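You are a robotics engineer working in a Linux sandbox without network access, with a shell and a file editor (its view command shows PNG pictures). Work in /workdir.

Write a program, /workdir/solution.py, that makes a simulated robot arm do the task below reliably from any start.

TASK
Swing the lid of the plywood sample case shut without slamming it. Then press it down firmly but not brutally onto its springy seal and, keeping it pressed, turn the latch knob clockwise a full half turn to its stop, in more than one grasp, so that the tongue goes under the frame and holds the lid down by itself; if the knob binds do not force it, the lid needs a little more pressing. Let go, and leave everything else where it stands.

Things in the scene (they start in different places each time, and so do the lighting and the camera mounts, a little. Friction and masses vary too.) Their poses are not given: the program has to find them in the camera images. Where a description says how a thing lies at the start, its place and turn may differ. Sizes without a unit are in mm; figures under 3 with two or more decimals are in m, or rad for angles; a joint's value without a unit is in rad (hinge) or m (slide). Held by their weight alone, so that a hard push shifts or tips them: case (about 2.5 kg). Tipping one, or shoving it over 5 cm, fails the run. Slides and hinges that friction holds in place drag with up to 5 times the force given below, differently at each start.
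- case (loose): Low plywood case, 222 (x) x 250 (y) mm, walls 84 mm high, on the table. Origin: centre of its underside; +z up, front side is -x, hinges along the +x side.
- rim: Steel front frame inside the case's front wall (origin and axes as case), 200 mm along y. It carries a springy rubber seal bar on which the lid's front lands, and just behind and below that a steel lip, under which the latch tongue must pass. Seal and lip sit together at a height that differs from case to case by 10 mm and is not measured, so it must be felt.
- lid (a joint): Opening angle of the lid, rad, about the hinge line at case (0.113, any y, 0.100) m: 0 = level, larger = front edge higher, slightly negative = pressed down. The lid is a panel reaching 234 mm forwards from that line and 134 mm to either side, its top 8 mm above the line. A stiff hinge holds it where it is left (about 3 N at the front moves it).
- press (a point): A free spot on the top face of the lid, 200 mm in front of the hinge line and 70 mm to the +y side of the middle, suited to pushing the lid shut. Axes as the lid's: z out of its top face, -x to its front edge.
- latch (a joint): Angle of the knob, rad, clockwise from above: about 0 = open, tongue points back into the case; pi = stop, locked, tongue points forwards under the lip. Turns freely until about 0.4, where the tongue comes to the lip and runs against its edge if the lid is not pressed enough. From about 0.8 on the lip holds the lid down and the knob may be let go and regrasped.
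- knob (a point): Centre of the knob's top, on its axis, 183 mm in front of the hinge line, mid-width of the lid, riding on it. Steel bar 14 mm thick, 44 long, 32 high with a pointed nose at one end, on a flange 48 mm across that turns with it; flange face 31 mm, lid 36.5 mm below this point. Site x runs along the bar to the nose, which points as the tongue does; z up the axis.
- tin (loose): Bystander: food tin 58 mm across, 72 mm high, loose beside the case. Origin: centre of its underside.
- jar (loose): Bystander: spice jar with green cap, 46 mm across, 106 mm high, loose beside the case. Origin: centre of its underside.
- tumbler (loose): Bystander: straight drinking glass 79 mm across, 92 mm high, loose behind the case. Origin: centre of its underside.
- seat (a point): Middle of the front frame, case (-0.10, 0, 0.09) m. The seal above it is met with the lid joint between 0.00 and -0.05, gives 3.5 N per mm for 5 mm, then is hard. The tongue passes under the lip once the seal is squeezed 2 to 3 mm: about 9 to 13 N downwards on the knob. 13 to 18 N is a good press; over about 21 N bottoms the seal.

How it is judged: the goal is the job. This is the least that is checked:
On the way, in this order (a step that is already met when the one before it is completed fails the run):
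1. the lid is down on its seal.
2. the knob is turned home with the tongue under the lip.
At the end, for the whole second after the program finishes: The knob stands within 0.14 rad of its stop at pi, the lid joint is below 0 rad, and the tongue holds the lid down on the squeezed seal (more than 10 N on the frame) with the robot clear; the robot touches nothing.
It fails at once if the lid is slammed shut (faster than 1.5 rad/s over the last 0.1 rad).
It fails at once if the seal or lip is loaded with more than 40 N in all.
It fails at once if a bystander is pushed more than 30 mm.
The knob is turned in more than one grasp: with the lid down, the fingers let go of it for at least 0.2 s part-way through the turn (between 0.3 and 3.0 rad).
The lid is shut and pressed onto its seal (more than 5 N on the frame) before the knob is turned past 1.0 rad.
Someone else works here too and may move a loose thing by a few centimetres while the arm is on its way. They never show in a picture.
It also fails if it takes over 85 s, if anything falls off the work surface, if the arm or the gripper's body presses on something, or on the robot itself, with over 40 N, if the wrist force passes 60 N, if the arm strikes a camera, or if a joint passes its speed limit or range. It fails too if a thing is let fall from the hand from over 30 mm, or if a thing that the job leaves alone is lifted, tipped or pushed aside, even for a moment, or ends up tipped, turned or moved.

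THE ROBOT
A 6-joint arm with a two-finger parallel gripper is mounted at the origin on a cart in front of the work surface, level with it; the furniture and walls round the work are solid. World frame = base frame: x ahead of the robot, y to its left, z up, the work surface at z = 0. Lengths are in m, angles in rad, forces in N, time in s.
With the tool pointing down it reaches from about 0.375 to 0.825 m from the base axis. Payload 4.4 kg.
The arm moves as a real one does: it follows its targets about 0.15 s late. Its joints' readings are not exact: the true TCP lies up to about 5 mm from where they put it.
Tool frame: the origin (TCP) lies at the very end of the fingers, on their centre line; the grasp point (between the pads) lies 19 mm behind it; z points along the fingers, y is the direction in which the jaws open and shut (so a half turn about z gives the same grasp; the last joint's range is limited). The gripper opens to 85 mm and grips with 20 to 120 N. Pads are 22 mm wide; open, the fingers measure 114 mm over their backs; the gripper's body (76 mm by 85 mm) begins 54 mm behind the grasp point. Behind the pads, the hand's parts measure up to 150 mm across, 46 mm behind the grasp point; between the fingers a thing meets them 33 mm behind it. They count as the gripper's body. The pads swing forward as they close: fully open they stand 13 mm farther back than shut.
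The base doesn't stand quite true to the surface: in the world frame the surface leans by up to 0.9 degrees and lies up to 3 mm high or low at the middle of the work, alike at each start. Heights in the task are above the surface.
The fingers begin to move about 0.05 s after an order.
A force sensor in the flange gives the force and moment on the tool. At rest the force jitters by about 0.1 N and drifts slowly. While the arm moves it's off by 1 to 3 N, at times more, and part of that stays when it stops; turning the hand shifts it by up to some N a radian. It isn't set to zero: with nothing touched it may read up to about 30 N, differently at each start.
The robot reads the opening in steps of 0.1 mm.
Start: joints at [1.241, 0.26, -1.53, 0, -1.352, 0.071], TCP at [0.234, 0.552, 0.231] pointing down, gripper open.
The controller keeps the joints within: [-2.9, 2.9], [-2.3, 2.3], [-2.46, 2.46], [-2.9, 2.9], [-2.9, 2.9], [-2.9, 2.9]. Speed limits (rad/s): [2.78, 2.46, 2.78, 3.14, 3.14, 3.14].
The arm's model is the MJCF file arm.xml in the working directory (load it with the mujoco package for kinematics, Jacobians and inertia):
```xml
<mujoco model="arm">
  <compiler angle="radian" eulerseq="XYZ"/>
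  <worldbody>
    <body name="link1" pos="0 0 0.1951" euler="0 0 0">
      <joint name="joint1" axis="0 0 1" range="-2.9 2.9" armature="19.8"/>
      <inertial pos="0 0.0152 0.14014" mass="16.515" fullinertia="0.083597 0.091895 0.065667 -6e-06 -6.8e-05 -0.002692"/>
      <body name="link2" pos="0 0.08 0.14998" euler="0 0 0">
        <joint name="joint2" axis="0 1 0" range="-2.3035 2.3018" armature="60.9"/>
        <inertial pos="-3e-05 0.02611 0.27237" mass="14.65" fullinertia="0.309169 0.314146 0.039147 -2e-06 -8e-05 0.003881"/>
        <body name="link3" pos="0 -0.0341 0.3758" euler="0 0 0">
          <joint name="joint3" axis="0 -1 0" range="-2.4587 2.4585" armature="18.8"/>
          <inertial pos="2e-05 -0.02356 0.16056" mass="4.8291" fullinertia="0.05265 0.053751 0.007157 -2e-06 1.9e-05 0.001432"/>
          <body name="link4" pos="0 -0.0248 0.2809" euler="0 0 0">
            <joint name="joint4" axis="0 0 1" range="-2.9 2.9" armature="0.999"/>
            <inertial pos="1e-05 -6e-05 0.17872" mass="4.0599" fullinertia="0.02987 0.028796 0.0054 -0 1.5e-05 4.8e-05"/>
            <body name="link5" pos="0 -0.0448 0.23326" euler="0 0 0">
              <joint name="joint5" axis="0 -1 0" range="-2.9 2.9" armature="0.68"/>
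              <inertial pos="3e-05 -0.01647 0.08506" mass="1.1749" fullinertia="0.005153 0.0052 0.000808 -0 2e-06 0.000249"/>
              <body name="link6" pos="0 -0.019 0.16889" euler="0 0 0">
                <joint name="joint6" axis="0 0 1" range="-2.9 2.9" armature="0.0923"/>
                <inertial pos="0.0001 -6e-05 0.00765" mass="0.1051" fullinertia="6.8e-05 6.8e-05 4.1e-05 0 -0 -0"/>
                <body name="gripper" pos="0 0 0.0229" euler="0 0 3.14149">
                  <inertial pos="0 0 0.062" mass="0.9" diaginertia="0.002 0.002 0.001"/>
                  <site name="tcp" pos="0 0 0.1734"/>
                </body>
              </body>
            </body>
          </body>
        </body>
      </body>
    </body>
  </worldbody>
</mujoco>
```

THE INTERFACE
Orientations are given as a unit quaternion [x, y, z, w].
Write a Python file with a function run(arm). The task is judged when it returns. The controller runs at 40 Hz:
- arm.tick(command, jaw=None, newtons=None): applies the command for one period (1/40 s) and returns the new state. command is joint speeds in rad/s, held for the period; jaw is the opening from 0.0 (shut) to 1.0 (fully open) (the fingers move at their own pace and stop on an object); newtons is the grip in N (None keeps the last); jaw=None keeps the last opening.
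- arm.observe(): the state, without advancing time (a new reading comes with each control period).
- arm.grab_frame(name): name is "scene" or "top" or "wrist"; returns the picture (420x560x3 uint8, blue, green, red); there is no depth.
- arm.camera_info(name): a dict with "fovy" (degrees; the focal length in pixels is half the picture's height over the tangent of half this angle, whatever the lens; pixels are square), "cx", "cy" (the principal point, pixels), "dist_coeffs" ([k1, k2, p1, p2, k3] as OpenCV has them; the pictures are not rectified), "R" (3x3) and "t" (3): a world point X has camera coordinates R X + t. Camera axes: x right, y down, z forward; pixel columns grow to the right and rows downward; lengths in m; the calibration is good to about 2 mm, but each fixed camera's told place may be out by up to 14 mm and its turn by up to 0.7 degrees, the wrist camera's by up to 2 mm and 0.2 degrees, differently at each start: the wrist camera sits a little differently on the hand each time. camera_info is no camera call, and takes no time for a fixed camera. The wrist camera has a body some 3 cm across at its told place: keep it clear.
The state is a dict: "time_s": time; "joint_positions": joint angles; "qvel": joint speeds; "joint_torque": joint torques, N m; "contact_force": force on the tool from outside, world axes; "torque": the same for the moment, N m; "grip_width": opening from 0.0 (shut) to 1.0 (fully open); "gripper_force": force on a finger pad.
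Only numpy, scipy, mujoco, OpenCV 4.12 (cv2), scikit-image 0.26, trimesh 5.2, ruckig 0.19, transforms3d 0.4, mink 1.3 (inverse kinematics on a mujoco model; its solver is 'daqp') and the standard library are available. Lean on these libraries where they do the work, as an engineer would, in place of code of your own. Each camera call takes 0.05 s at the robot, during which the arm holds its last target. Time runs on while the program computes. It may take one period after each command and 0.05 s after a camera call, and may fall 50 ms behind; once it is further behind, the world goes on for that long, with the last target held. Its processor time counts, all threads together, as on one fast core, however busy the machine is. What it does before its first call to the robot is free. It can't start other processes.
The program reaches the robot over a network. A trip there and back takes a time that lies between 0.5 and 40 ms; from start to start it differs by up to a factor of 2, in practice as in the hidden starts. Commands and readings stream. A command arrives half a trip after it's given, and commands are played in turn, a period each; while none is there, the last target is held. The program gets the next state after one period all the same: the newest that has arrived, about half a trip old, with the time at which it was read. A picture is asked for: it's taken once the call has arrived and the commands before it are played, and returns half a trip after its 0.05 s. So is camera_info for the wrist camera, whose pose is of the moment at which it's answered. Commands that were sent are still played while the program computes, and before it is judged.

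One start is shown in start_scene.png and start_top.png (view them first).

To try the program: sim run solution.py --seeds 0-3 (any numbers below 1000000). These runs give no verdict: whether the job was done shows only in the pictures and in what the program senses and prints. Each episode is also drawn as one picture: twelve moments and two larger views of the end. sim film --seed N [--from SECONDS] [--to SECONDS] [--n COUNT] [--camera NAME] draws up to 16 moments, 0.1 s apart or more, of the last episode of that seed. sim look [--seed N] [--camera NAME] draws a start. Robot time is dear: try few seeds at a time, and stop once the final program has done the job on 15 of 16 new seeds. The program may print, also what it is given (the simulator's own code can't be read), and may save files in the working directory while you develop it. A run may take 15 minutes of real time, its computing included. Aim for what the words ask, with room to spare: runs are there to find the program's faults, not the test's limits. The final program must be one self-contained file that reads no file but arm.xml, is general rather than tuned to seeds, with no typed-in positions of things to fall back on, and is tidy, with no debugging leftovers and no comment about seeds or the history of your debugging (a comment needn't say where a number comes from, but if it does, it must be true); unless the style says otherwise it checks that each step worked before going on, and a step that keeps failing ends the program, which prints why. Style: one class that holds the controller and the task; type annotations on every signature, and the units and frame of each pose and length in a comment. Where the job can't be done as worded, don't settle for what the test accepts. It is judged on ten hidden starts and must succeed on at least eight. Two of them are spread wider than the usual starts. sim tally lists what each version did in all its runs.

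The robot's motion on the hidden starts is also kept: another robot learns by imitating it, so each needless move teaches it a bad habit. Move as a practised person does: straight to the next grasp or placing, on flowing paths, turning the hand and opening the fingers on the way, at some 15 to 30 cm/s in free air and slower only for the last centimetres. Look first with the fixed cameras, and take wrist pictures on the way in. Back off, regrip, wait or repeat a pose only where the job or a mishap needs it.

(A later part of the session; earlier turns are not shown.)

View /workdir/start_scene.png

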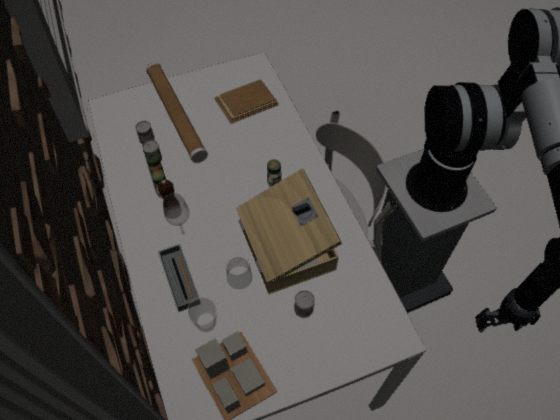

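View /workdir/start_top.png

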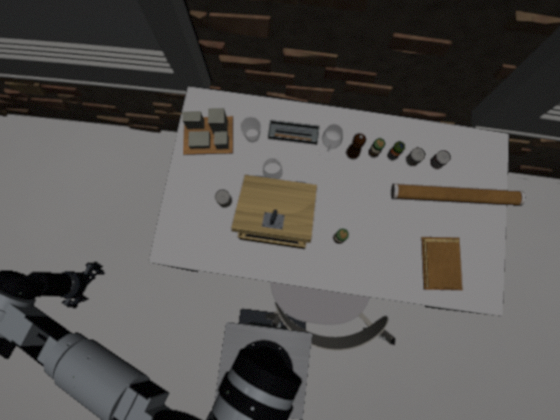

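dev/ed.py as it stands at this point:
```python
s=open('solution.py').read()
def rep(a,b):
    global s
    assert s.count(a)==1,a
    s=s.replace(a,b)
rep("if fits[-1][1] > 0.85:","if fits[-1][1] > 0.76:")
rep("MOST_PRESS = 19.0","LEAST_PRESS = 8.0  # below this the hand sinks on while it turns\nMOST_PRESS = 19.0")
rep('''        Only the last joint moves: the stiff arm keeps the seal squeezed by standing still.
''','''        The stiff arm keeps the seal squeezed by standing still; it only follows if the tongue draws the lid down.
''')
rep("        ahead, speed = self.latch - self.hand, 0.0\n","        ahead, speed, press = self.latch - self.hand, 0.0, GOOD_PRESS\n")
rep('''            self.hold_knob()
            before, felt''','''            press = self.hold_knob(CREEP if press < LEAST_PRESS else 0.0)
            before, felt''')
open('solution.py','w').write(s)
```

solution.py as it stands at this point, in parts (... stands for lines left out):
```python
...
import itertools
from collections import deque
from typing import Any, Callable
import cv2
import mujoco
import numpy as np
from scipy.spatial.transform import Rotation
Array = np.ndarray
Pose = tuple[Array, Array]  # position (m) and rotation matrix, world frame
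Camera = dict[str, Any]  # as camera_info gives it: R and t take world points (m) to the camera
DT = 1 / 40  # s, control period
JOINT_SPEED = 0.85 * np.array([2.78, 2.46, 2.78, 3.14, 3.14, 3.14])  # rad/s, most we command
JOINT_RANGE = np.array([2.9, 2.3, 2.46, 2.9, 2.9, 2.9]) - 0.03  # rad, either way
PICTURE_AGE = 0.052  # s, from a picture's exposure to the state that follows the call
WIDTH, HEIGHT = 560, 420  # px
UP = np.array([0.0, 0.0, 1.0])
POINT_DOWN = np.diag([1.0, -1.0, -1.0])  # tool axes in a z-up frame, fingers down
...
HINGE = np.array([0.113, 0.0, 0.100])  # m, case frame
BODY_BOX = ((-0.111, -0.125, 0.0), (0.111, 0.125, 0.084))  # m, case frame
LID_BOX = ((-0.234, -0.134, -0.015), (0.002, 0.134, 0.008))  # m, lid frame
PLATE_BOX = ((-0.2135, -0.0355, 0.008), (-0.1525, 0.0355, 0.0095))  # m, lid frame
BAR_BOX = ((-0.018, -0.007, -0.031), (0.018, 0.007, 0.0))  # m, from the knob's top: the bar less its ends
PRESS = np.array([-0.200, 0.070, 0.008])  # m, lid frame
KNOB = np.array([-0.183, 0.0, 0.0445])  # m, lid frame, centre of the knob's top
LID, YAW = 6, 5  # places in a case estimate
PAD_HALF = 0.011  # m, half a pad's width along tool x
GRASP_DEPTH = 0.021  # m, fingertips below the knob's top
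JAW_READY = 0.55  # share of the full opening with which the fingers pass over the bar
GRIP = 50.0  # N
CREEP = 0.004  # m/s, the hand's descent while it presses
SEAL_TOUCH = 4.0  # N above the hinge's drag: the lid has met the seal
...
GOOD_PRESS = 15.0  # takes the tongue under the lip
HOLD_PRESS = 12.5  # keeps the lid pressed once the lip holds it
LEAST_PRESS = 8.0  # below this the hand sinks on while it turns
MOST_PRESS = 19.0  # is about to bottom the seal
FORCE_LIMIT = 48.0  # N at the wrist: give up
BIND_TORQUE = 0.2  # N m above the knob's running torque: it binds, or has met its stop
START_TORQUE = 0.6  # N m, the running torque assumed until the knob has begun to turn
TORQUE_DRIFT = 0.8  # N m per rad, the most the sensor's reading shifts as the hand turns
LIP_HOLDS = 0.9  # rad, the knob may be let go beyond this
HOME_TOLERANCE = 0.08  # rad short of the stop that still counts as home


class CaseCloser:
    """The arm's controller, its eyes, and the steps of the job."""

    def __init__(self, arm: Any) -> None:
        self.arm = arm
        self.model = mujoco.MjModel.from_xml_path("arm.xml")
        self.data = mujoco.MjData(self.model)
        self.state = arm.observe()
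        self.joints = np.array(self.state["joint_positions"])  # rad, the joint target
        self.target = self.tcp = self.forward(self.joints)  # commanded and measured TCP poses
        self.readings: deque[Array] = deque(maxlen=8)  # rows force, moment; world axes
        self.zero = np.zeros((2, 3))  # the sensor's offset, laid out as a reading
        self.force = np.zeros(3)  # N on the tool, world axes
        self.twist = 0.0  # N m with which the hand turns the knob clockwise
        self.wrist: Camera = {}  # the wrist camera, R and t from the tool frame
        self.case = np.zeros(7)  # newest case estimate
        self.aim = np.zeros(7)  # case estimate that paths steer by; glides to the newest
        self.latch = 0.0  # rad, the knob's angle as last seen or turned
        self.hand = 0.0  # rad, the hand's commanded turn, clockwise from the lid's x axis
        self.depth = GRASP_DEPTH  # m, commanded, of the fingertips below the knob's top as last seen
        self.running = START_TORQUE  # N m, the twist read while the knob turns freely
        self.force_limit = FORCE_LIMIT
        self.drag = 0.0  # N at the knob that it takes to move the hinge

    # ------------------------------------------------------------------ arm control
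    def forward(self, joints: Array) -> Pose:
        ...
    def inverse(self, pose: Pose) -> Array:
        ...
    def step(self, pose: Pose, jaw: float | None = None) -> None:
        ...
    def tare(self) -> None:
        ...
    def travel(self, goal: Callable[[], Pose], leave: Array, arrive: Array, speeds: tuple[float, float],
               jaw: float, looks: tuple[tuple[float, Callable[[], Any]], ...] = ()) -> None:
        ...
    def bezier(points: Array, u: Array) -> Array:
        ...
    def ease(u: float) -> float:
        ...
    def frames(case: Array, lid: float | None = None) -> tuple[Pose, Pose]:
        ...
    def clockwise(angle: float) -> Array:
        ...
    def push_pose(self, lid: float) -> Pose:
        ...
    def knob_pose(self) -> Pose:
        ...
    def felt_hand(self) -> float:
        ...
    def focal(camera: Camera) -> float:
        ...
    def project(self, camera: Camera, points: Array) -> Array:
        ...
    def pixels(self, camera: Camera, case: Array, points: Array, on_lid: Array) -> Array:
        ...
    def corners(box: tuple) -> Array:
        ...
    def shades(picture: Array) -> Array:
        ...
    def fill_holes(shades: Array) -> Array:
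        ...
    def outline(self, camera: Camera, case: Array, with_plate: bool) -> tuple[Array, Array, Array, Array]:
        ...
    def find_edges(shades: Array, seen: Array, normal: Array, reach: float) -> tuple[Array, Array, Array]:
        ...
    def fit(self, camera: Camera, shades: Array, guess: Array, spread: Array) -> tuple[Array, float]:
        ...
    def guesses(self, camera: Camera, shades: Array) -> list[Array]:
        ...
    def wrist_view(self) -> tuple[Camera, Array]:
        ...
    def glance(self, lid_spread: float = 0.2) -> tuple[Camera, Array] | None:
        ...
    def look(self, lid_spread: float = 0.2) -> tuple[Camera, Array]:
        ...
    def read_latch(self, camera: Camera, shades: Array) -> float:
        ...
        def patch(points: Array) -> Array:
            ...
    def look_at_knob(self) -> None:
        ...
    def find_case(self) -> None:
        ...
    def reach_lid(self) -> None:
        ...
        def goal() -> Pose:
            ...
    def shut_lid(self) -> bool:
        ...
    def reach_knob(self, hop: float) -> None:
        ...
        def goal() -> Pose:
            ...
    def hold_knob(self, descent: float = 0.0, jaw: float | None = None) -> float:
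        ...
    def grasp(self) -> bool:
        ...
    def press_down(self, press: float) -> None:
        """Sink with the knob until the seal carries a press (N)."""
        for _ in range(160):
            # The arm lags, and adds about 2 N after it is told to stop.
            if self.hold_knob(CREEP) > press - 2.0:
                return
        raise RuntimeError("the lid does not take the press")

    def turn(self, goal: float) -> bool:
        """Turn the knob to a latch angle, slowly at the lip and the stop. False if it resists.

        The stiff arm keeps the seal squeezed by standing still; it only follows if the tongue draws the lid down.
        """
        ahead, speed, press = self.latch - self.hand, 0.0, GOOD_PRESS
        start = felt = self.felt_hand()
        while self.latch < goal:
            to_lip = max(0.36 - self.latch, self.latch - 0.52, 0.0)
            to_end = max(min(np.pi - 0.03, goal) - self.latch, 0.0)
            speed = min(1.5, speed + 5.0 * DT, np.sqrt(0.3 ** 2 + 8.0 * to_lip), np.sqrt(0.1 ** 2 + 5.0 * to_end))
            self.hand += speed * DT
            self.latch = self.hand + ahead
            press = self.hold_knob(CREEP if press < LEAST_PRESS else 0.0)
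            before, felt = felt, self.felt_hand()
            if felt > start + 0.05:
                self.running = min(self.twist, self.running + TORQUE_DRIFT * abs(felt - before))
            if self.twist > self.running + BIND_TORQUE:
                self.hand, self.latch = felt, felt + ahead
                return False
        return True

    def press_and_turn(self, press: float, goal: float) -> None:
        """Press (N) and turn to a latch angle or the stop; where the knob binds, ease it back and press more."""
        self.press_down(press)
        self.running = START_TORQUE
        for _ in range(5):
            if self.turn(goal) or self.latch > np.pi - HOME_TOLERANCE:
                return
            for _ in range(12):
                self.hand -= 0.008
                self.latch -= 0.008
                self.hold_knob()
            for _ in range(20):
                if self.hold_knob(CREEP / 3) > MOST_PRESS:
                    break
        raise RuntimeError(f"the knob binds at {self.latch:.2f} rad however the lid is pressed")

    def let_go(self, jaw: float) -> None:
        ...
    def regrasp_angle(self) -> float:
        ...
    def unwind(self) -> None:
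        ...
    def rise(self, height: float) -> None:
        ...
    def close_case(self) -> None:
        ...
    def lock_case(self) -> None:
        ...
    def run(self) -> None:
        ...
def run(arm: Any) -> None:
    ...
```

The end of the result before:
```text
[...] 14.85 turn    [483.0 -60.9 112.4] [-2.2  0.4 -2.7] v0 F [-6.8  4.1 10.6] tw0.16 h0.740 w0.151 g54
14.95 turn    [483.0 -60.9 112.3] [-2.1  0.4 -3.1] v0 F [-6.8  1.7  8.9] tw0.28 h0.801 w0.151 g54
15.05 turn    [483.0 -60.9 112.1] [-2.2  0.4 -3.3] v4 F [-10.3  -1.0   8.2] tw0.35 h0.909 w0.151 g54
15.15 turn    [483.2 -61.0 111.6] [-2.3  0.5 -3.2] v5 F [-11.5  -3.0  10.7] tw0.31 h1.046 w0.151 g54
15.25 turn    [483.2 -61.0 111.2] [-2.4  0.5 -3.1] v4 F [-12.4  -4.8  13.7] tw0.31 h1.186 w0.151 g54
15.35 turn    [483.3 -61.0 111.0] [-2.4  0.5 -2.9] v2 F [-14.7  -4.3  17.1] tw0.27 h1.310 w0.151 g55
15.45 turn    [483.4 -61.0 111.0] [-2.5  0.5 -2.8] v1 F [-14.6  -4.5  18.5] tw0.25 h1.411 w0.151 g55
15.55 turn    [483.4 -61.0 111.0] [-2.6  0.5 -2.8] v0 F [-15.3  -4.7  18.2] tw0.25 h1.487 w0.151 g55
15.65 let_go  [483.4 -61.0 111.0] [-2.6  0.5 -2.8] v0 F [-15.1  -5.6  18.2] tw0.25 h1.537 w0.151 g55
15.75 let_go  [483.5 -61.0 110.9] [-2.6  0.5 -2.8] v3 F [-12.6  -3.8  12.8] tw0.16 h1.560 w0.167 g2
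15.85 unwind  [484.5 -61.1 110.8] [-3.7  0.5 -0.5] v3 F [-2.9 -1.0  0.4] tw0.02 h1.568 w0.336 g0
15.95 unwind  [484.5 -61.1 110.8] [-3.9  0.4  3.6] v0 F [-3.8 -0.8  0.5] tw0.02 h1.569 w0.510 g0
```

```bash
cd /workdir; cat > dev/ed.py <<'E'
s=open('solution.py').read()
def rep(a,b):
    global s
    assert s.count(a)==1,a
    s=s.replace(a,b)
rep("def turn(self, goal: float) -> bool:","def turn(self, goal: float, tight: float) -> bool:")
rep('''"""Turn the knob to a latch angle, slowly at the lip and the stop. False if it resists.''','''"""Turn the knob to a latch angle (rad), slowly at the tight spot and the stop. False if it resists.''')
rep("to_lip = max(0.36 - self.latch, self.latch - 0.52, 0.0)","to_tight = max(abs(self.latch - tight) - 0.12, 0.0)")
rep("8.0 * to_lip","8.0 * to_tight")
rep('''        self.running = START_TORQUE
        for _ in range(5):
            if self.turn(goal) or self.latch > np.pi - HOME_TOLERANCE:
                return
''','''        self.running, tight = START_TORQUE, LIP_EDGE
        for _ in range(5):
            if self.turn(goal, tight) or self.latch > np.pi - HOME_TOLERANCE:
                return
            tight = self.latch + 0.05
''')
rep("LIP_HOLDS = 0.9","LIP_EDGE = 0.53  # rad, the tongue is felt to strike the lip here if the lid is not pressed\nLIP_HOLDS = 0.9")
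rep('''        self.arm = arm
''','''        cv2.setNumThreads(1)
        self.arm = arm
''')
open('solution.py','w').write(s)
E
python dev/ed.py; cat solution.py; awk 'length>120' solution.py
```

```text
"""Shut the sample case, press its lid onto the seal and turn the latch home in two grasps.

Units are m, rad, N, N m and s throughout. Frames:
  world  the robot's base frame.
  case   origin at the centre of the case's underside, z up, hinges on the +x side.
  lid    origin at the middle of the hinge line, z out of the top face, -x to the front edge.
  tool   origin (TCP) at the fingertips, z along the fingers, y along the jaws' travel.
A pose is (position, rotation matrix) in the world frame. A case estimate is the vector
(x, y, z, roll, pitch, yaw, lid angle): the case frame in the world, then the lid joint.
"""
import itertools
from collections import deque
from typing import Any, Callable

import cv2
import mujoco
import numpy as np
from scipy.spatial.transform import Rotation

Array = np.ndarray
Pose = tuple[Array, Array]  # position (m) and rotation matrix, world frame
Camera = dict[str, Any]  # as camera_info gives it: R and t take world points (m) to the camera

DT = 1 / 40  # s, control period
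JOINT_SPEED = 0.85 * np.array([2.78, 2.46, 2.78, 3.14, 3.14, 3.14])  # rad/s, most we command
JOINT_RANGE = np.array([2.9, 2.3, 2.46, 2.9, 2.9, 2.9]) - 0.03  # rad, either way
PICTURE_AGE = 0.052  # s, from a picture's exposure to the state that follows the call
WIDTH, HEIGHT = 560, 420  # px
UP = np.array([0.0, 0.0, 1.0])
POINT_DOWN = np.diag([1.0, -1.0, -1.0])  # tool axes in a z-up frame, fingers down

# Boxes are (low corner, high corner). The plate, and the lid's back and lower edges, were
# measured in wrist pictures.
HINGE = np.array([0.113, 0.0, 0.100])  # m, case frame
BODY_BOX = ((-0.111, -0.125, 0.0), (0.111, 0.125, 0.084))  # m, case frame
LID_BOX = ((-0.234, -0.134, -0.015), (0.002, 0.134, 0.008))  # m, lid frame
PLATE_BOX = ((-0.2135, -0.0355, 0.008), (-0.1525, 0.0355, 0.0095))  # m, lid frame
BAR_BOX = ((-0.018, -0.007, -0.031), (0.018, 0.007, 0.0))  # m, from the knob's top: the bar less its ends
PRESS = np.array([-0.200, 0.070, 0.008])  # m, lid frame
KNOB = np.array([-0.183, 0.0, 0.0445])  # m, lid frame, centre of the knob's top
LID, YAW = 6, 5  # places in a case estimate

PAD_HALF = 0.011  # m, half a pad's width along tool x
GRASP_DEPTH = 0.021  # m, fingertips below the knob's top
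JAW_READY = 0.55  # share of the full opening with which the fingers pass over the bar
GRIP = 50.0  # N
CREEP = 0.004  # m/s, the hand's descent while it presses
SEAL_TOUCH = 4.0  # N above the hinge's drag: the lid has met the seal
# Presses are N down on the knob, above the hinge's drag.
GOOD_PRESS = 15.0  # takes the tongue under the lip
HOLD_PRESS = 12.5  # keeps the lid pressed once the lip holds it
LEAST_PRESS = 8.0  # below this the hand sinks on while it turns
MOST_PRESS = 19.0  # is about to bottom the seal
FORCE_LIMIT = 48.0  # N at the wrist: give up
BIND_TORQUE = 0.2  # N m above the knob's running torque: it binds, or has met its stop
START_TORQUE = 0.6  # N m, the running torque assumed until the knob has begun to turn
TORQUE_DRIFT = 0.8  # N m per rad, the most the sensor's reading shifts as the hand turns
LIP_EDGE = 0.53  # rad, the tongue is felt to strike the lip here if the lid is not pressed
LIP_HOLDS = 0.9  # rad, the knob may be let go beyond this
HOME_TOLERANCE = 0.08  # rad short of the stop that still counts as home


class CaseCloser:
    """The arm's controller, its eyes, and the steps of the job."""

    def __init__(self, arm: Any) -> None:
        cv2.setNumThreads(1)
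        self.arm = arm
        self.model = mujoco.MjModel.from_xml_path("arm.xml")
        self.data = mujoco.MjData(self.model)
        self.state = arm.observe()
        self.joints = np.array(self.state["joint_positions"])  # rad, the joint target
        self.target = self.tcp = self.forward(self.joints)  # commanded and measured TCP poses
        self.readings: deque[Array] = deque(maxlen=8)  # rows force, moment; world axes
        self.zero = np.zeros((2, 3))  # the sensor's offset, laid out as a reading
        self.force = np.zeros(3)  # N on the tool, world axes
        self.twist = 0.0  # N m with which the hand turns the knob clockwise
        self.wrist: Camera = {}  # the wrist camera, R and t from the tool frame
        self.case = np.zeros(7)  # newest case estimate
        self.aim = np.zeros(7)  # case estimate that paths steer by; glides to the newest
        self.latch = 0.0  # rad, the knob's angle as last seen or turned
        self.hand = 0.0  # rad, the hand's commanded turn, clockwise from the lid's x axis
        self.depth = GRASP_DEPTH  # m, commanded, of the fingertips below the knob's top as last seen
        self.running = START_TORQUE  # N m, the twist read while the knob turns freely
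        self.force_limit = FORCE_LIMIT
        self.drag = 0.0  # N at the knob that it takes to move the hinge

    # ------------------------------------------------------------------ arm control

    def forward(self, joints: Array) -> Pose:
        """TCP pose for the given joint angles."""
        self.data.qpos[:] = joints
        mujoco.mj_kinematics(self.model, self.data)
        return self.data.site_xpos[0].copy(), self.data.site_xmat[0].reshape(3, 3).copy()

    def inverse(self, pose: Pose) -> Array:
        """Joint angles for a TCP pose close to the present target."""
        joints, jacobian = self.joints.copy(), np.zeros((6, 6))
        for _ in range(3):
            position, rotation = self.forward(joints)
            mujoco.mj_comPos(self.model, self.data)
            mujoco.mj_jacSite(self.model, self.data, jacobian[:3], jacobian[3:], 0)
            error = np.r_[pose[0] - position, Rotation.from_matrix(pose[1] @ rotation.T).as_rotvec()]
            joints += np.linalg.solve(jacobian.T @ jacobian + 1e-6 * np.eye(6), jacobian.T @ error)
        return joints

    def step(self, pose: Pose, jaw: float | None = None) -> None:
        """Command a TCP pose for one period and take in the new readings."""
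        joints = self.inverse(pose)
        if np.any(np.abs(joints) > JOINT_RANGE):
            raise RuntimeError("the way leads out of the joints' range")
        speed = (joints - self.joints) / DT
        speed /= max(1.0, np.max(np.abs(speed) / JOINT_SPEED))
        self.joints += speed * DT
        self.target = pose
        self.state = self.arm.tick(speed, jaw, GRIP)
        self.tcp = self.forward(self.state["joint_positions"])
        self.aim += 0.2 * (self.case - self.aim)
        self.readings.append(np.array([self.state["contact_force"], self.state["torque"]]))
        self.force, moment = np.mean(list(self.readings)[-3:], axis=0) - self.zero
        self.twist = float(-moment @ self.tcp[1][:, 2])
        if np.linalg.norm(self.force) > self.force_limit:
            raise RuntimeError("the hand met too much force")

    def tare(self) -> None:
        """Zero the force sensor on its last readings; the hand must be touching nothing."""
        self.zero = np.mean(self.readings, axis=0)

    def travel(self, goal: Callable[[], Pose], leave: Array, arrive: Array, speeds: tuple[float, float],
               jaw: float, looks: tuple[tuple[float, Callable[[], Any]], ...] = ()) -> None:
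        """Fly a Bezier curve to a goal that may shift as pictures come in.

        leave and arrive (m, world) are the inner control points' offsets from the two ends, speeds
        the cruising and final speeds (m/s), looks pairs of a distance to go (m) and the look taken there.
        """
        start, start_rotation = self.target
        pending, u, speed = list(looks), 0.0, 0.0
        acceleration, braking = 0.7, 0.45  # m/s^2
        catch_up = 0
        while u < 1.0:
            end, end_rotation = goal()
            points = np.array([start, start + leave, end + arrive, end])
            ahead = np.linspace(u, 1.0, 40)
            lengths = np.r_[0.0, np.cumsum(np.linalg.norm(np.diff(self.bezier(points, ahead), axis=0), axis=1))]
            to_go = lengths[-1]
            unsettled = np.linalg.norm(self.case[:3] - self.aim[:3])
            allowed = min(np.sqrt(speeds[1] ** 2 + 2 * braking * to_go), speeds[1] + 4.0 * to_go)
            allowed /= 1 + (3 * unsettled / (to_go + 0.01)) ** 2
            speed = min(speeds[0], speed + acceleration * DT, allowed)
            # The target stands still during a picture: make that up around it, so the arm keeps its pace.
            near_look = bool(pending) and to_go < pending[0][0] + 3.4 * speed * DT
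            advance = speed * DT * (1.7 if near_look or catch_up > 0 else 1.0)
            catch_up -= 1
            u = float(np.interp(advance, lengths, ahead))
            turn = Rotation.from_matrix(end_rotation @ start_rotation.T).as_rotvec()
            rotation = Rotation.from_rotvec(turn * self.ease(u / 0.85)).as_matrix() @ start_rotation
            position = self.bezier(points, np.array([u]))[0]
            self.step((position, rotation), jaw if np.linalg.norm(position - start) > 0.025 else None)
            if pending and to_go - advance < pending[0][0]:
                pending.pop(0)[1]()
                catch_up = 2

    @staticmethod
    def bezier(points: Array, u: Array) -> Array:
        """Points (m, world) of a cubic Bezier curve."""
        return np.stack([(1 - u) ** 3, 3 * u * (1 - u) ** 2, 3 * u ** 2 * (1 - u), u ** 3], axis=1) @ points

    @staticmethod
    def ease(u: float) -> float:
        """Smooth step from 0 to 1."""
        u = min(max(u, 0.0), 1.0)
        return u * u * (3 - 2 * u)

    # ------------------------------------------------------------------ the case's geometry

    @staticmethod
    def frames(case: Array, lid: float | None = None) -> tuple[Pose, Pose]:
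        """Poses of the case frame and the lid frame, at the estimate's lid angle or the given one."""
        rotation = Rotation.from_euler("xyz", case[3:6]).as_matrix()
        angle = case[LID] if lid is None else lid
        cos, sin = np.cos(angle), np.sin(angle)
        swing = np.array([[cos, 0.0, sin], [0.0, 1.0, 0.0], [-sin, 0.0, cos]])
        return (case[:3], rotation), (case[:3] + rotation @ HINGE, rotation @ swing)

    @staticmethod
    def clockwise(angle: float) -> Array:
        """Rotation about z, clockwise from above."""
        cos, sin = np.cos(angle), np.sin(angle)
        return np.array([[cos, sin, 0.0], [-sin, cos, 0.0], [0.0, 0.0, 1.0]])

    def push_pose(self, lid: float) -> Pose:
        """TCP pose, upright, that sets the shut fingertips' front edge on the press spot."""
        (_, case_rotation), (hinge, lid_rotation) = self.frames(self.aim, lid)
        return hinge + lid_rotation @ PRESS + PAD_HALF * case_rotation[:, 0], case_rotation @ POINT_DOWN

    def knob_pose(self) -> Pose:
        """TCP pose astride the knob, on its axis, at the commanded hand angle."""
        hinge, rotation = self.frames(self.aim)[1]
        position = hinge + rotation @ (KNOB - self.depth * UP)
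        return position, rotation @ self.clockwise(self.hand) @ POINT_DOWN

    def felt_hand(self) -> float:
        """The hand's measured turn (rad), clockwise from the lid's x axis."""
        x_axis = self.frames(self.aim)[1][1].T @ self.tcp[1][:, 0]
        return float(np.arctan2(-x_axis[1], x_axis[0]))

    # ------------------------------------------------------------------ vision

    @staticmethod
    def focal(camera: Camera) -> float:
        """Focal length, px."""
        return HEIGHT / 2 / np.tan(np.radians(camera["fovy"]) / 2)

    def project(self, camera: Camera, points: Array) -> Array:
        """Pixels of world points (m). Points far out of view stay far out of view."""
        local = points @ camera["R"].T + camera["t"]
        flat = local[:, :2] / np.maximum(local[:, 2:], 0.02)
        r2 = np.minimum(np.sum(flat ** 2, axis=1, keepdims=True), 1.5)
        k1, k2, _, _, k3 = camera["dist_coeffs"]
        return flat * (1 + r2 * (k1 + r2 * (k2 + r2 * k3))) * self.focal(camera) + [camera["cx"], camera["cy"]]

    def pixels(self, camera: Camera, case: Array, points: Array, on_lid: Array) -> Array:
        """Pixels of points (m) that are given in the lid frame where on_lid, else in the case frame."""
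        body, lid = (position + points @ rotation.T for position, rotation in self.frames(case))
        return self.project(camera, np.where(on_lid[:, None], lid, body))

    @staticmethod
    def corners(box: tuple) -> Array:
        """The eight corners (m) of a box, in the box's own frame."""
        return np.array(list(itertools.product(*zip(*box))))

    @staticmethod
    def shades(picture: Array) -> Array:
        """Two channels: how wood-coloured a pixel is against the greys round it (0..1), and brightness."""
        blue, green, red = cv2.split(cv2.GaussianBlur(picture, (3, 3), 0).astype(np.float32))
        brightness = blue + green + red
        warmth = (red - blue) / (brightness + 15)
        sparse = brightness[::4, ::4]
        lit = warmth[::4, ::4][sparse > 0.45 * np.percentile(sparse, 90)]
        grey, wood = (float(level) for level in np.percentile(lit, [4, 99]))
        contrast = min(max(wood - grey, 0.1), 0.16)
        return cv2.merge([np.clip((warmth - grey) / (0.75 * contrast) - 1 / 6, 0, 1), brightness])

    @staticmethod
    def fill_holes(shades: Array) -> Array:
        """The shades, with the steel and the contents that the wood surrounds counted as wood."""
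        wood, brightness = cv2.split(shades)
        patches = cv2.findContours((wood > 0.5).astype(np.uint8), cv2.RETR_EXTERNAL, cv2.CHAIN_APPROX_SIMPLE)[0]
        return cv2.merge([cv2.drawContours(wood, patches, -1, 1.0, cv2.FILLED), brightness])

    def outline(self, camera: Camera, case: Array, with_plate: bool) -> tuple[Array, Array, Array, Array]:
        """Samples of the wood's outline: points (m), on_lid, pixels, and unit normals leaving the wood."""
        solids = [(BODY_BOX, False, 1, 0.01), (LID_BOX, True, 1, 0.01)] + [(PLATE_BOX, True, -1, 0.003)] * with_plate
        cover, rows = np.zeros((HEIGHT, WIDTH), np.uint8), []
        for box, on_lid, side, spacing in solids:
            corners = self.corners(box)
            seen = self.pixels(camera, case, corners, np.full(8, on_lid))
            hull = cv2.convexHull(seen.astype(np.float32), returnPoints=False)[:, 0]
            cv2.fillConvexPoly(cover, np.round(seen[hull]).astype(np.int32), 1)
            for a, b in zip(corners[hull], corners[np.roll(hull, -1)]):
                count = int(np.linalg.norm(b - a) / spacing)
                if count >= 3:
                    along = a + np.linspace(0.08, 0.92, count)[:, None] * (b - a)
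                    rows.append(np.c_[along, np.tile(np.r_[side * (b - a), on_lid, side], (count, 1))])
        table = np.vstack(rows)
        points, on_lid, side = table[:, :3], table[:, 6] > 0, table[:, 7]
        seen = self.pixels(camera, case, points, on_lid)
        tangent = self.pixels(camera, case, points + 0.01 * table[:, 3:6], on_lid) - seen
        normal = np.c_[tangent[:, 1], -tangent[:, 0]] / (np.linalg.norm(tangent, axis=1, keepdims=True) + 1e-9)
< truncated lines 270-314 >
...nge = np.linalg.solve(jacobian.T @ (weight[:, None] * jacobian) + np.diag(spread ** -2.0),
                                         jacobian.T @ (weight * offset) + (guess - case) / spread ** 2)
            case = case + change
            agreement = np.sum(np.abs(jacobian @ change - offset) < 1.5) / max(clear.sum(), 40)
        return case, float(agreement)

    def guesses(self, camera: Camera, shades: Array) -> list[Array]:
        """Case estimates to try in a view from above: the largest patches of wood, hinges away from us."""
        wood, brightness = cv2.split(shades)
        mask = ((wood > 0.5) & (brightness > 0.4 * np.percentile(brightness, 90))).astype(np.uint8)
        mask = cv2.morphologyEx(mask, cv2.MORPH_OPEN, np.ones((7, 7), np.uint8))
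        patches = cv2.findContours(mask, cv2.RETR_EXTERNAL, cv2.CHAIN_APPROX_SIMPLE)[0]
        eye, guesses = -camera["R"].T @ camera["t"], []
        for patch in sorted(patches, key=cv2.contourArea, reverse=True)[:3]:
            flat = (patch[:, 0] - [camera["cx"], camera["cy"]]) / self.focal(camera)
            rays = np.c_[flat, np.ones(len(flat))] @ camera["R"]
            rim = eye + rays * (HINGE[2] - eye[2]) / rays[:, 2:]
            (x, y), size, degrees = cv2.minAreaRect(rim[:, :2].astype(np.float32))
            if min(size) > 0.17:
                yaws = np.radians(degrees) % (np.pi / 2) - np.array([0.0, np.pi / 2])
                guesses += [np.array([x, y, 0, 0, 0, yaw, lid]) for yaw in yaws[np.abs(yaws) < 1.1] for lid in (0.4, 0.8)]
        return guesses

    def wrist_view(self) -> tuple[Camera, Array]:
        """Take a wrist picture: the camera as it stood at the exposure, and the picture's shades."""
        before = self.arm.observe()
        picture = self.arm.grab_frame("wrist")
        after = self.arm.observe()
        back = min(1.0, PICTURE_AGE / max(after["time_s"] - before["time_s"], DT))
        position, rotation = self.forward(back * before["joint_positions"] + (1 - back) * after["joint_positions"])
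        to_camera = self.wrist["R"] @ rotation.T
        return {**self.wrist, "R": to_camera, "t": self.wrist["t"] - to_camera @ position}, self.shades(picture)

    def glance(self, lid_spread: float = 0.2) -> tuple[Camera, Array] | None:
        """Update the case estimate from one wrist picture, allowing for the case having been moved.

        lid_spread (rad) is the doubt about the lid's angle. Returns the view, or None if the case is not made out.
        """
        spread = np.array([0.05, 0.05, 0.004, 0.012, 0.008, 0.3, lid_spread])
        camera, shades = self.wrist_view()
        fits = []
        for shift in ((0, 0), (-0.035, 0), (0.035, 0), (0, 0.035), (0, -0.035)):  # m, world
            fits.append(self.fit(camera, shades, self.case + np.r_[shift, np.zeros(5)], spread))
            if fits[-1][1] > 0.76:
                break
        case, agreement = max(fits, key=lambda fit: fit[1])
        if agreement < 0.65:
            return None
        self.case = case
        return camera, shades

    def look(self, lid_spread: float = 0.2) -> tuple[Camera, Array]:
        """A glance that the job cannot go on without."""
        for _ in range(3):
            if view := self.glance(lid_spread):
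                return view
        raise RuntimeError("the wrist camera cannot make out the case")

    def read_latch(self, camera: Camera, shades: Array) -> float:
        """The knob's angle near the expected one, by laying the bar's outline over the dark pixels."""
        on_lid, brightness = np.full(8, True), shades[..., 1]

        def patch(points: Array) -> Array:
            hull = cv2.convexHull(self.pixels(camera, self.case, points, on_lid).astype(np.float32))
            return cv2.fillConvexPoly(np.zeros((HEIGHT, WIDTH), np.uint8), np.round(16 * hull).astype(np.int32), 1, shift=4)

        plate = np.percentile(brightness[patch(self.corners(PLATE_BOX)) > 0], 65)
        top = np.median(brightness[patch(KNOB + 0.004 * np.sign(self.corners(BAR_BOX)) * [1, 1, 0]) > 0])
        dark = np.where((brightness < (plate + top) / 2) & (shades[..., 0] < 0.8), 1, -1).astype(np.float32)
        angles, bar = self.latch + np.linspace(-0.6, 0.6, 41), self.corners(BAR_BOX)
        scores = []
        for angle in angles:
            mask = patch(KNOB + bar @ self.clockwise(angle).T)
            scores.append(cv2.mean(dark, mask)[0])
        weights = np.maximum(np.array(scores) - max(scores) + 0.06, 0.0)
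        return max(float(weights @ angles / weights.sum()), 0.0)

    def look_at_knob(self) -> None:
        """Update the shut case's estimate and the knob's angle from a wrist picture."""
        self.latch = self.read_latch(*self.look(0.015))

    # ------------------------------------------------------------------ the steps of the job

    def find_case(self) -> None:
        """Find the case with the fixed cameras, and learn how the wrist camera sits on the hand."""
        mount = self.arm.camera_info("wrist")
        position, rotation = self.tcp
        self.wrist = {**mount, "R": mount["R"] @ rotation, "t": mount["R"] @ position + mount["t"]}
        self.zero = np.array([self.state["contact_force"], self.state["torque"]])
        spread = np.array([0.05, 0.05, 0.002, 0.005, 0.005, 0.3, 0.3])
        for _ in range(3):
            top, scene = ((self.arm.camera_info(name), self.shades(self.arm.grab_frame(name))) for name in ("top", "scene"))
            for guess in self.guesses(*top):
                from_top, top_agreement = self.fit(*top, guess, spread)
                from_side, side_agreement = self.fit(*scene, from_top, spread)
                if top_agreement + side_agreement > 1.4:
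                    self.case = (from_top + from_side) / 2
                    self.aim = self.case.copy()
                    return
        raise RuntimeError("the fixed cameras cannot make out the case")

    def reach_lid(self) -> None:
        """Swing over to just above the press spot, shutting the fingers and looking on the way."""
        def goal() -> Pose:
            return self.push_pose(self.aim[LID] + 0.05)

        way = goal()[0] - self.target[0]
        arrive = 0.10 * UP + 0.07 * self.frames(self.aim)[1][1][:, 2]
        self.travel(goal, 0.35 * way + 0.13 * UP, arrive, (0.30, 0.05), 0.0, ((0.16, self.glance), (0.04, self.look)))
        self.tare()

    def shut_lid(self) -> bool:
        """Push the lid along its arc, learning the hinge's drag. True once the seal pushes back."""
        opened = self.case[LID]
        lid, speed = opened + 0.05, 0.25  # rad and rad/s, commanded
        loads: deque[float] = deque(maxlen=24)  # N, square to the lid
        while lid > -0.11:
            if lid < opened - 0.02:
                speed = min(0.7, speed + 2.5 * DT)
            speed = min(speed, np.sqrt(0.055 ** 2 + 3.6 * max(lid - 0.015, 0.0)))
            lid -= speed * DT
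            self.step(self.push_pose(lid))
            normal = self.frames(self.aim, lid)[1][1][:, 2]
            felt = lid + (self.tcp[0] - self.target[0]) @ normal / (-PRESS[0] - PAD_HALF)
            loads.append(self.force @ normal)
            self.drag = max(float(np.median(loads)), 0.0)
            if felt < 0.02 and loads[-1] > self.drag + SEAL_TOUCH:
                self.case[LID] = self.aim[LID] = felt
                return True
        return False

    def reach_knob(self, hop: float) -> None:
        """Come down astride the knob over an arch (hop, m), opening the fingers and looking on the way."""
        def goal() -> Pose:
            self.hand = self.latch if self.latch < LIP_HOLDS else self.latch - np.pi
            return self.knob_pose()

        self.depth = GRASP_DEPTH
        self.travel(goal, hop * UP, 0.07 * UP, (0.16, 0.009), JAW_READY, ((0.025, self.look_at_knob),))

    def hold_knob(self, descent: float = 0.0, jaw: float | None = None) -> float:
        """One period on the knob's axis, sinking at a speed (m/s). Returns the press on the seal, N."""
        self.depth += descent * DT
        self.step(self.knob_pose(), jaw)
        force = self.frames(self.aim)[1][1].T @ self.force
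        # The pads hold the bar above the hinge line, so a pull to the front also presses.
        return float(force[2] + force[0] * (KNOB[2] - GRASP_DEPTH / 2) / -KNOB[0]) - self.drag

    def grasp(self) -> bool:
        """Close the fingers, zeroing the force sensor just before they touch. True if they hold the bar."""
        widths: deque[float] = deque(maxlen=3)
        for _ in range(40):
            self.hold_knob(CREEP, 0.0)
            widths.append(self.state["grip_width"])
            if widths[-1] > 0.27:
                self.tare()
            elif len(widths) == 3 and np.ptp(widths) < 0.004:
                break
        return 0.11 < widths[-1] < 0.22

    def press_down(self, press: float) -> None:
        """Sink with the knob until the seal carries a press (N)."""
        for _ in range(160):
            # The arm lags, and adds about 2 N after it is told to stop.
            if self.hold_knob(CREEP) > press - 2.0:
                return
        raise RuntimeError("the lid does not take the press")

    def turn(self, goal: float, tight: float) -> bool:
        """Turn the knob to a latch angle (rad), slowly at the tight spot and the stop. False if it resists.

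        The stiff arm keeps the seal squeezed by standing still; it only follows if the tongue draws the lid down.
        """
        ahead, speed, press = self.latch - self.hand, 0.0, GOOD_PRESS
        start = felt = self.felt_hand()
        while self.latch < goal:
            to_tight = max(abs(self.latch - tight) - 0.12, 0.0)
            to_end = max(min(np.pi - 0.03, goal) - self.latch, 0.0)
            speed = min(1.5, speed + 5.0 * DT, np.sqrt(0.3 ** 2 + 8.0 * to_tight), np.sqrt(0.1 ** 2 + 5.0 * to_end))
            self.hand += speed * DT
            self.latch = self.hand + ahead
            press = self.hold_knob(CREEP if press < LEAST_PRESS else 0.0)
            before, felt = felt, self.felt_hand()
            if felt > start + 0.05:
                self.running = min(self.twist, self.running + TORQUE_DRIFT * abs(felt - before))
            if self.twist > self.running + BIND_TORQUE:
                self.hand, self.latch = felt, felt + ahead
                return False
        return True

    def press_and_turn(self, press: float, goal: float) -> None:
        """Press (N) and turn to a latch angle or the stop; where the knob binds, ease it back and press more."""
        self.press_down(press)
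        self.running, tight = START_TORQUE, LIP_EDGE
        for _ in range(5):
            if self.turn(goal, tight) or self.latch > np.pi - HOME_TOLERANCE:
                return
            tight = self.latch + 0.05
            for _ in range(12):
                self.hand -= 0.008
                self.latch -= 0.008
                self.hold_knob()
            for _ in range(20):
                if self.hold_knob(CREEP / 3) > MOST_PRESS:
                    break
        raise RuntimeError(f"the knob binds at {self.latch:.2f} rad however the lid is pressed")

    def let_go(self, jaw: float) -> None:
        """Let the lagging hand finish its turn, then open the fingers until they are off the bar."""
        for _ in range(3):
            self.hold_knob()
        for _ in range(60):
            self.step(self.target, jaw)
            if self.state["grip_width"] > 0.22:
                return
        raise RuntimeError("the fingers did not open")

    def regrasp_angle(self) -> float:
        """Latch angle for the regrasp: half way, unless the last joint would then run out of range."""
        at_zero, most = self.joints[5] - self.hand, JOINT_RANGE[5] - 0.15
        return max(float(np.clip(np.pi / 2, np.pi - most - at_zero, most - at_zero)), LIP_HOLDS)

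    def unwind(self) -> None:
        """Turn the open hand back half a turn round the knob, narrowing the fingers as it lines up.

        The hand lifts a little and comes down again: joints that start from rest jerk in the press.
        """
        hand, depth = self.hand, self.depth
        for u in np.linspace(0.0, 1.0, 77)[1:]:
            self.hand = hand - np.pi * self.ease(u)
            lift = u * (1 - u) * (0.075 * (1 - u) + 0.012)
            self.depth = depth + (GRASP_DEPTH - depth) * self.ease(3 * u) - lift
            self.step(self.knob_pose(), 1.0 if u < 0.78 else JAW_READY)

    def rise(self, height: float) -> None:
        """Lift the hand straight up by a height (m) and let it come to rest."""
        position, rotation = self.target
        lift = height * UP
        self.travel(lambda: (position + lift, rotation), lift / 3, -lift / 3, (0.2, 0.03), JAW_READY)
        for _ in range(4):
            self.step(self.target)

    def close_case(self) -> None:
        """Reach the lid and push it onto its seal."""
        for _ in range(3):
            self.reach_lid()
            if self.shut_lid():
                return
            self.rise(0.25)
            self.look(0.4)
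        raise RuntimeError("the lid was never felt to meet its seal")

    def lock_case(self) -> None:
        """Turn the knob home, a quarter turn to a grasp, and check it with a last picture."""
        self.reach_knob(0.07)
        for _ in range(5):
            held = self.grasp()
            if held and self.latch < LIP_HOLDS:
                self.press_and_turn(GOOD_PRESS, self.regrasp_angle())
                self.let_go(1.0)
                self.unwind()
                continue
            if held:
                self.press_and_turn(HOLD_PRESS, np.pi + 0.15)
            self.let_go(JAW_READY)
            self.rise(0.08)
            self.look_at_knob()
            if self.latch > np.pi - HOME_TOLERANCE and self.case[LID] < 0.01:
                return
            self.reach_knob(0.0)
        raise RuntimeError(f"the knob stays at {self.latch:.2f} rad, the lid at {self.case[LID]:.3f} rad")

    def run(self) -> None:
        """Do the job; if a step keeps failing, say why and draw back from the case."""
        try:
            self.find_case()
            self.close_case()
            self.lock_case()
            print(f"Latched: the knob is seen at {self.latch:.2f} rad, the lid at {self.case[LID]:.3f} rad.")
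        except RuntimeError as error:
            print(f"Stopped: {error}.")
            if self.tcp[0][2] < 0.2:
                self.force_limit = np.inf
                self.let_go(JAW_READY)
                self.rise(0.08)


def run(arm: Any) -> None:
    """Entry point."""
    CaseCloser(arm).run()
                guesses += [np.array([x, y, 0, 0, 0, yaw, lid]) for yaw in yaws[np.abs(yaws) < 1.1] for lid in (0.4, 0.8)]
            return cv2.fillConvexPoly(np.zeros((HEIGHT, WIDTH), np.uint8), np.round(16 * hull).astype(np.int32), 1, shift=4)
            top, scene = ((self.arm.camera_info(name), self.shades(self.arm.grab_frame(name))) for name in ("top", "scene"))
```

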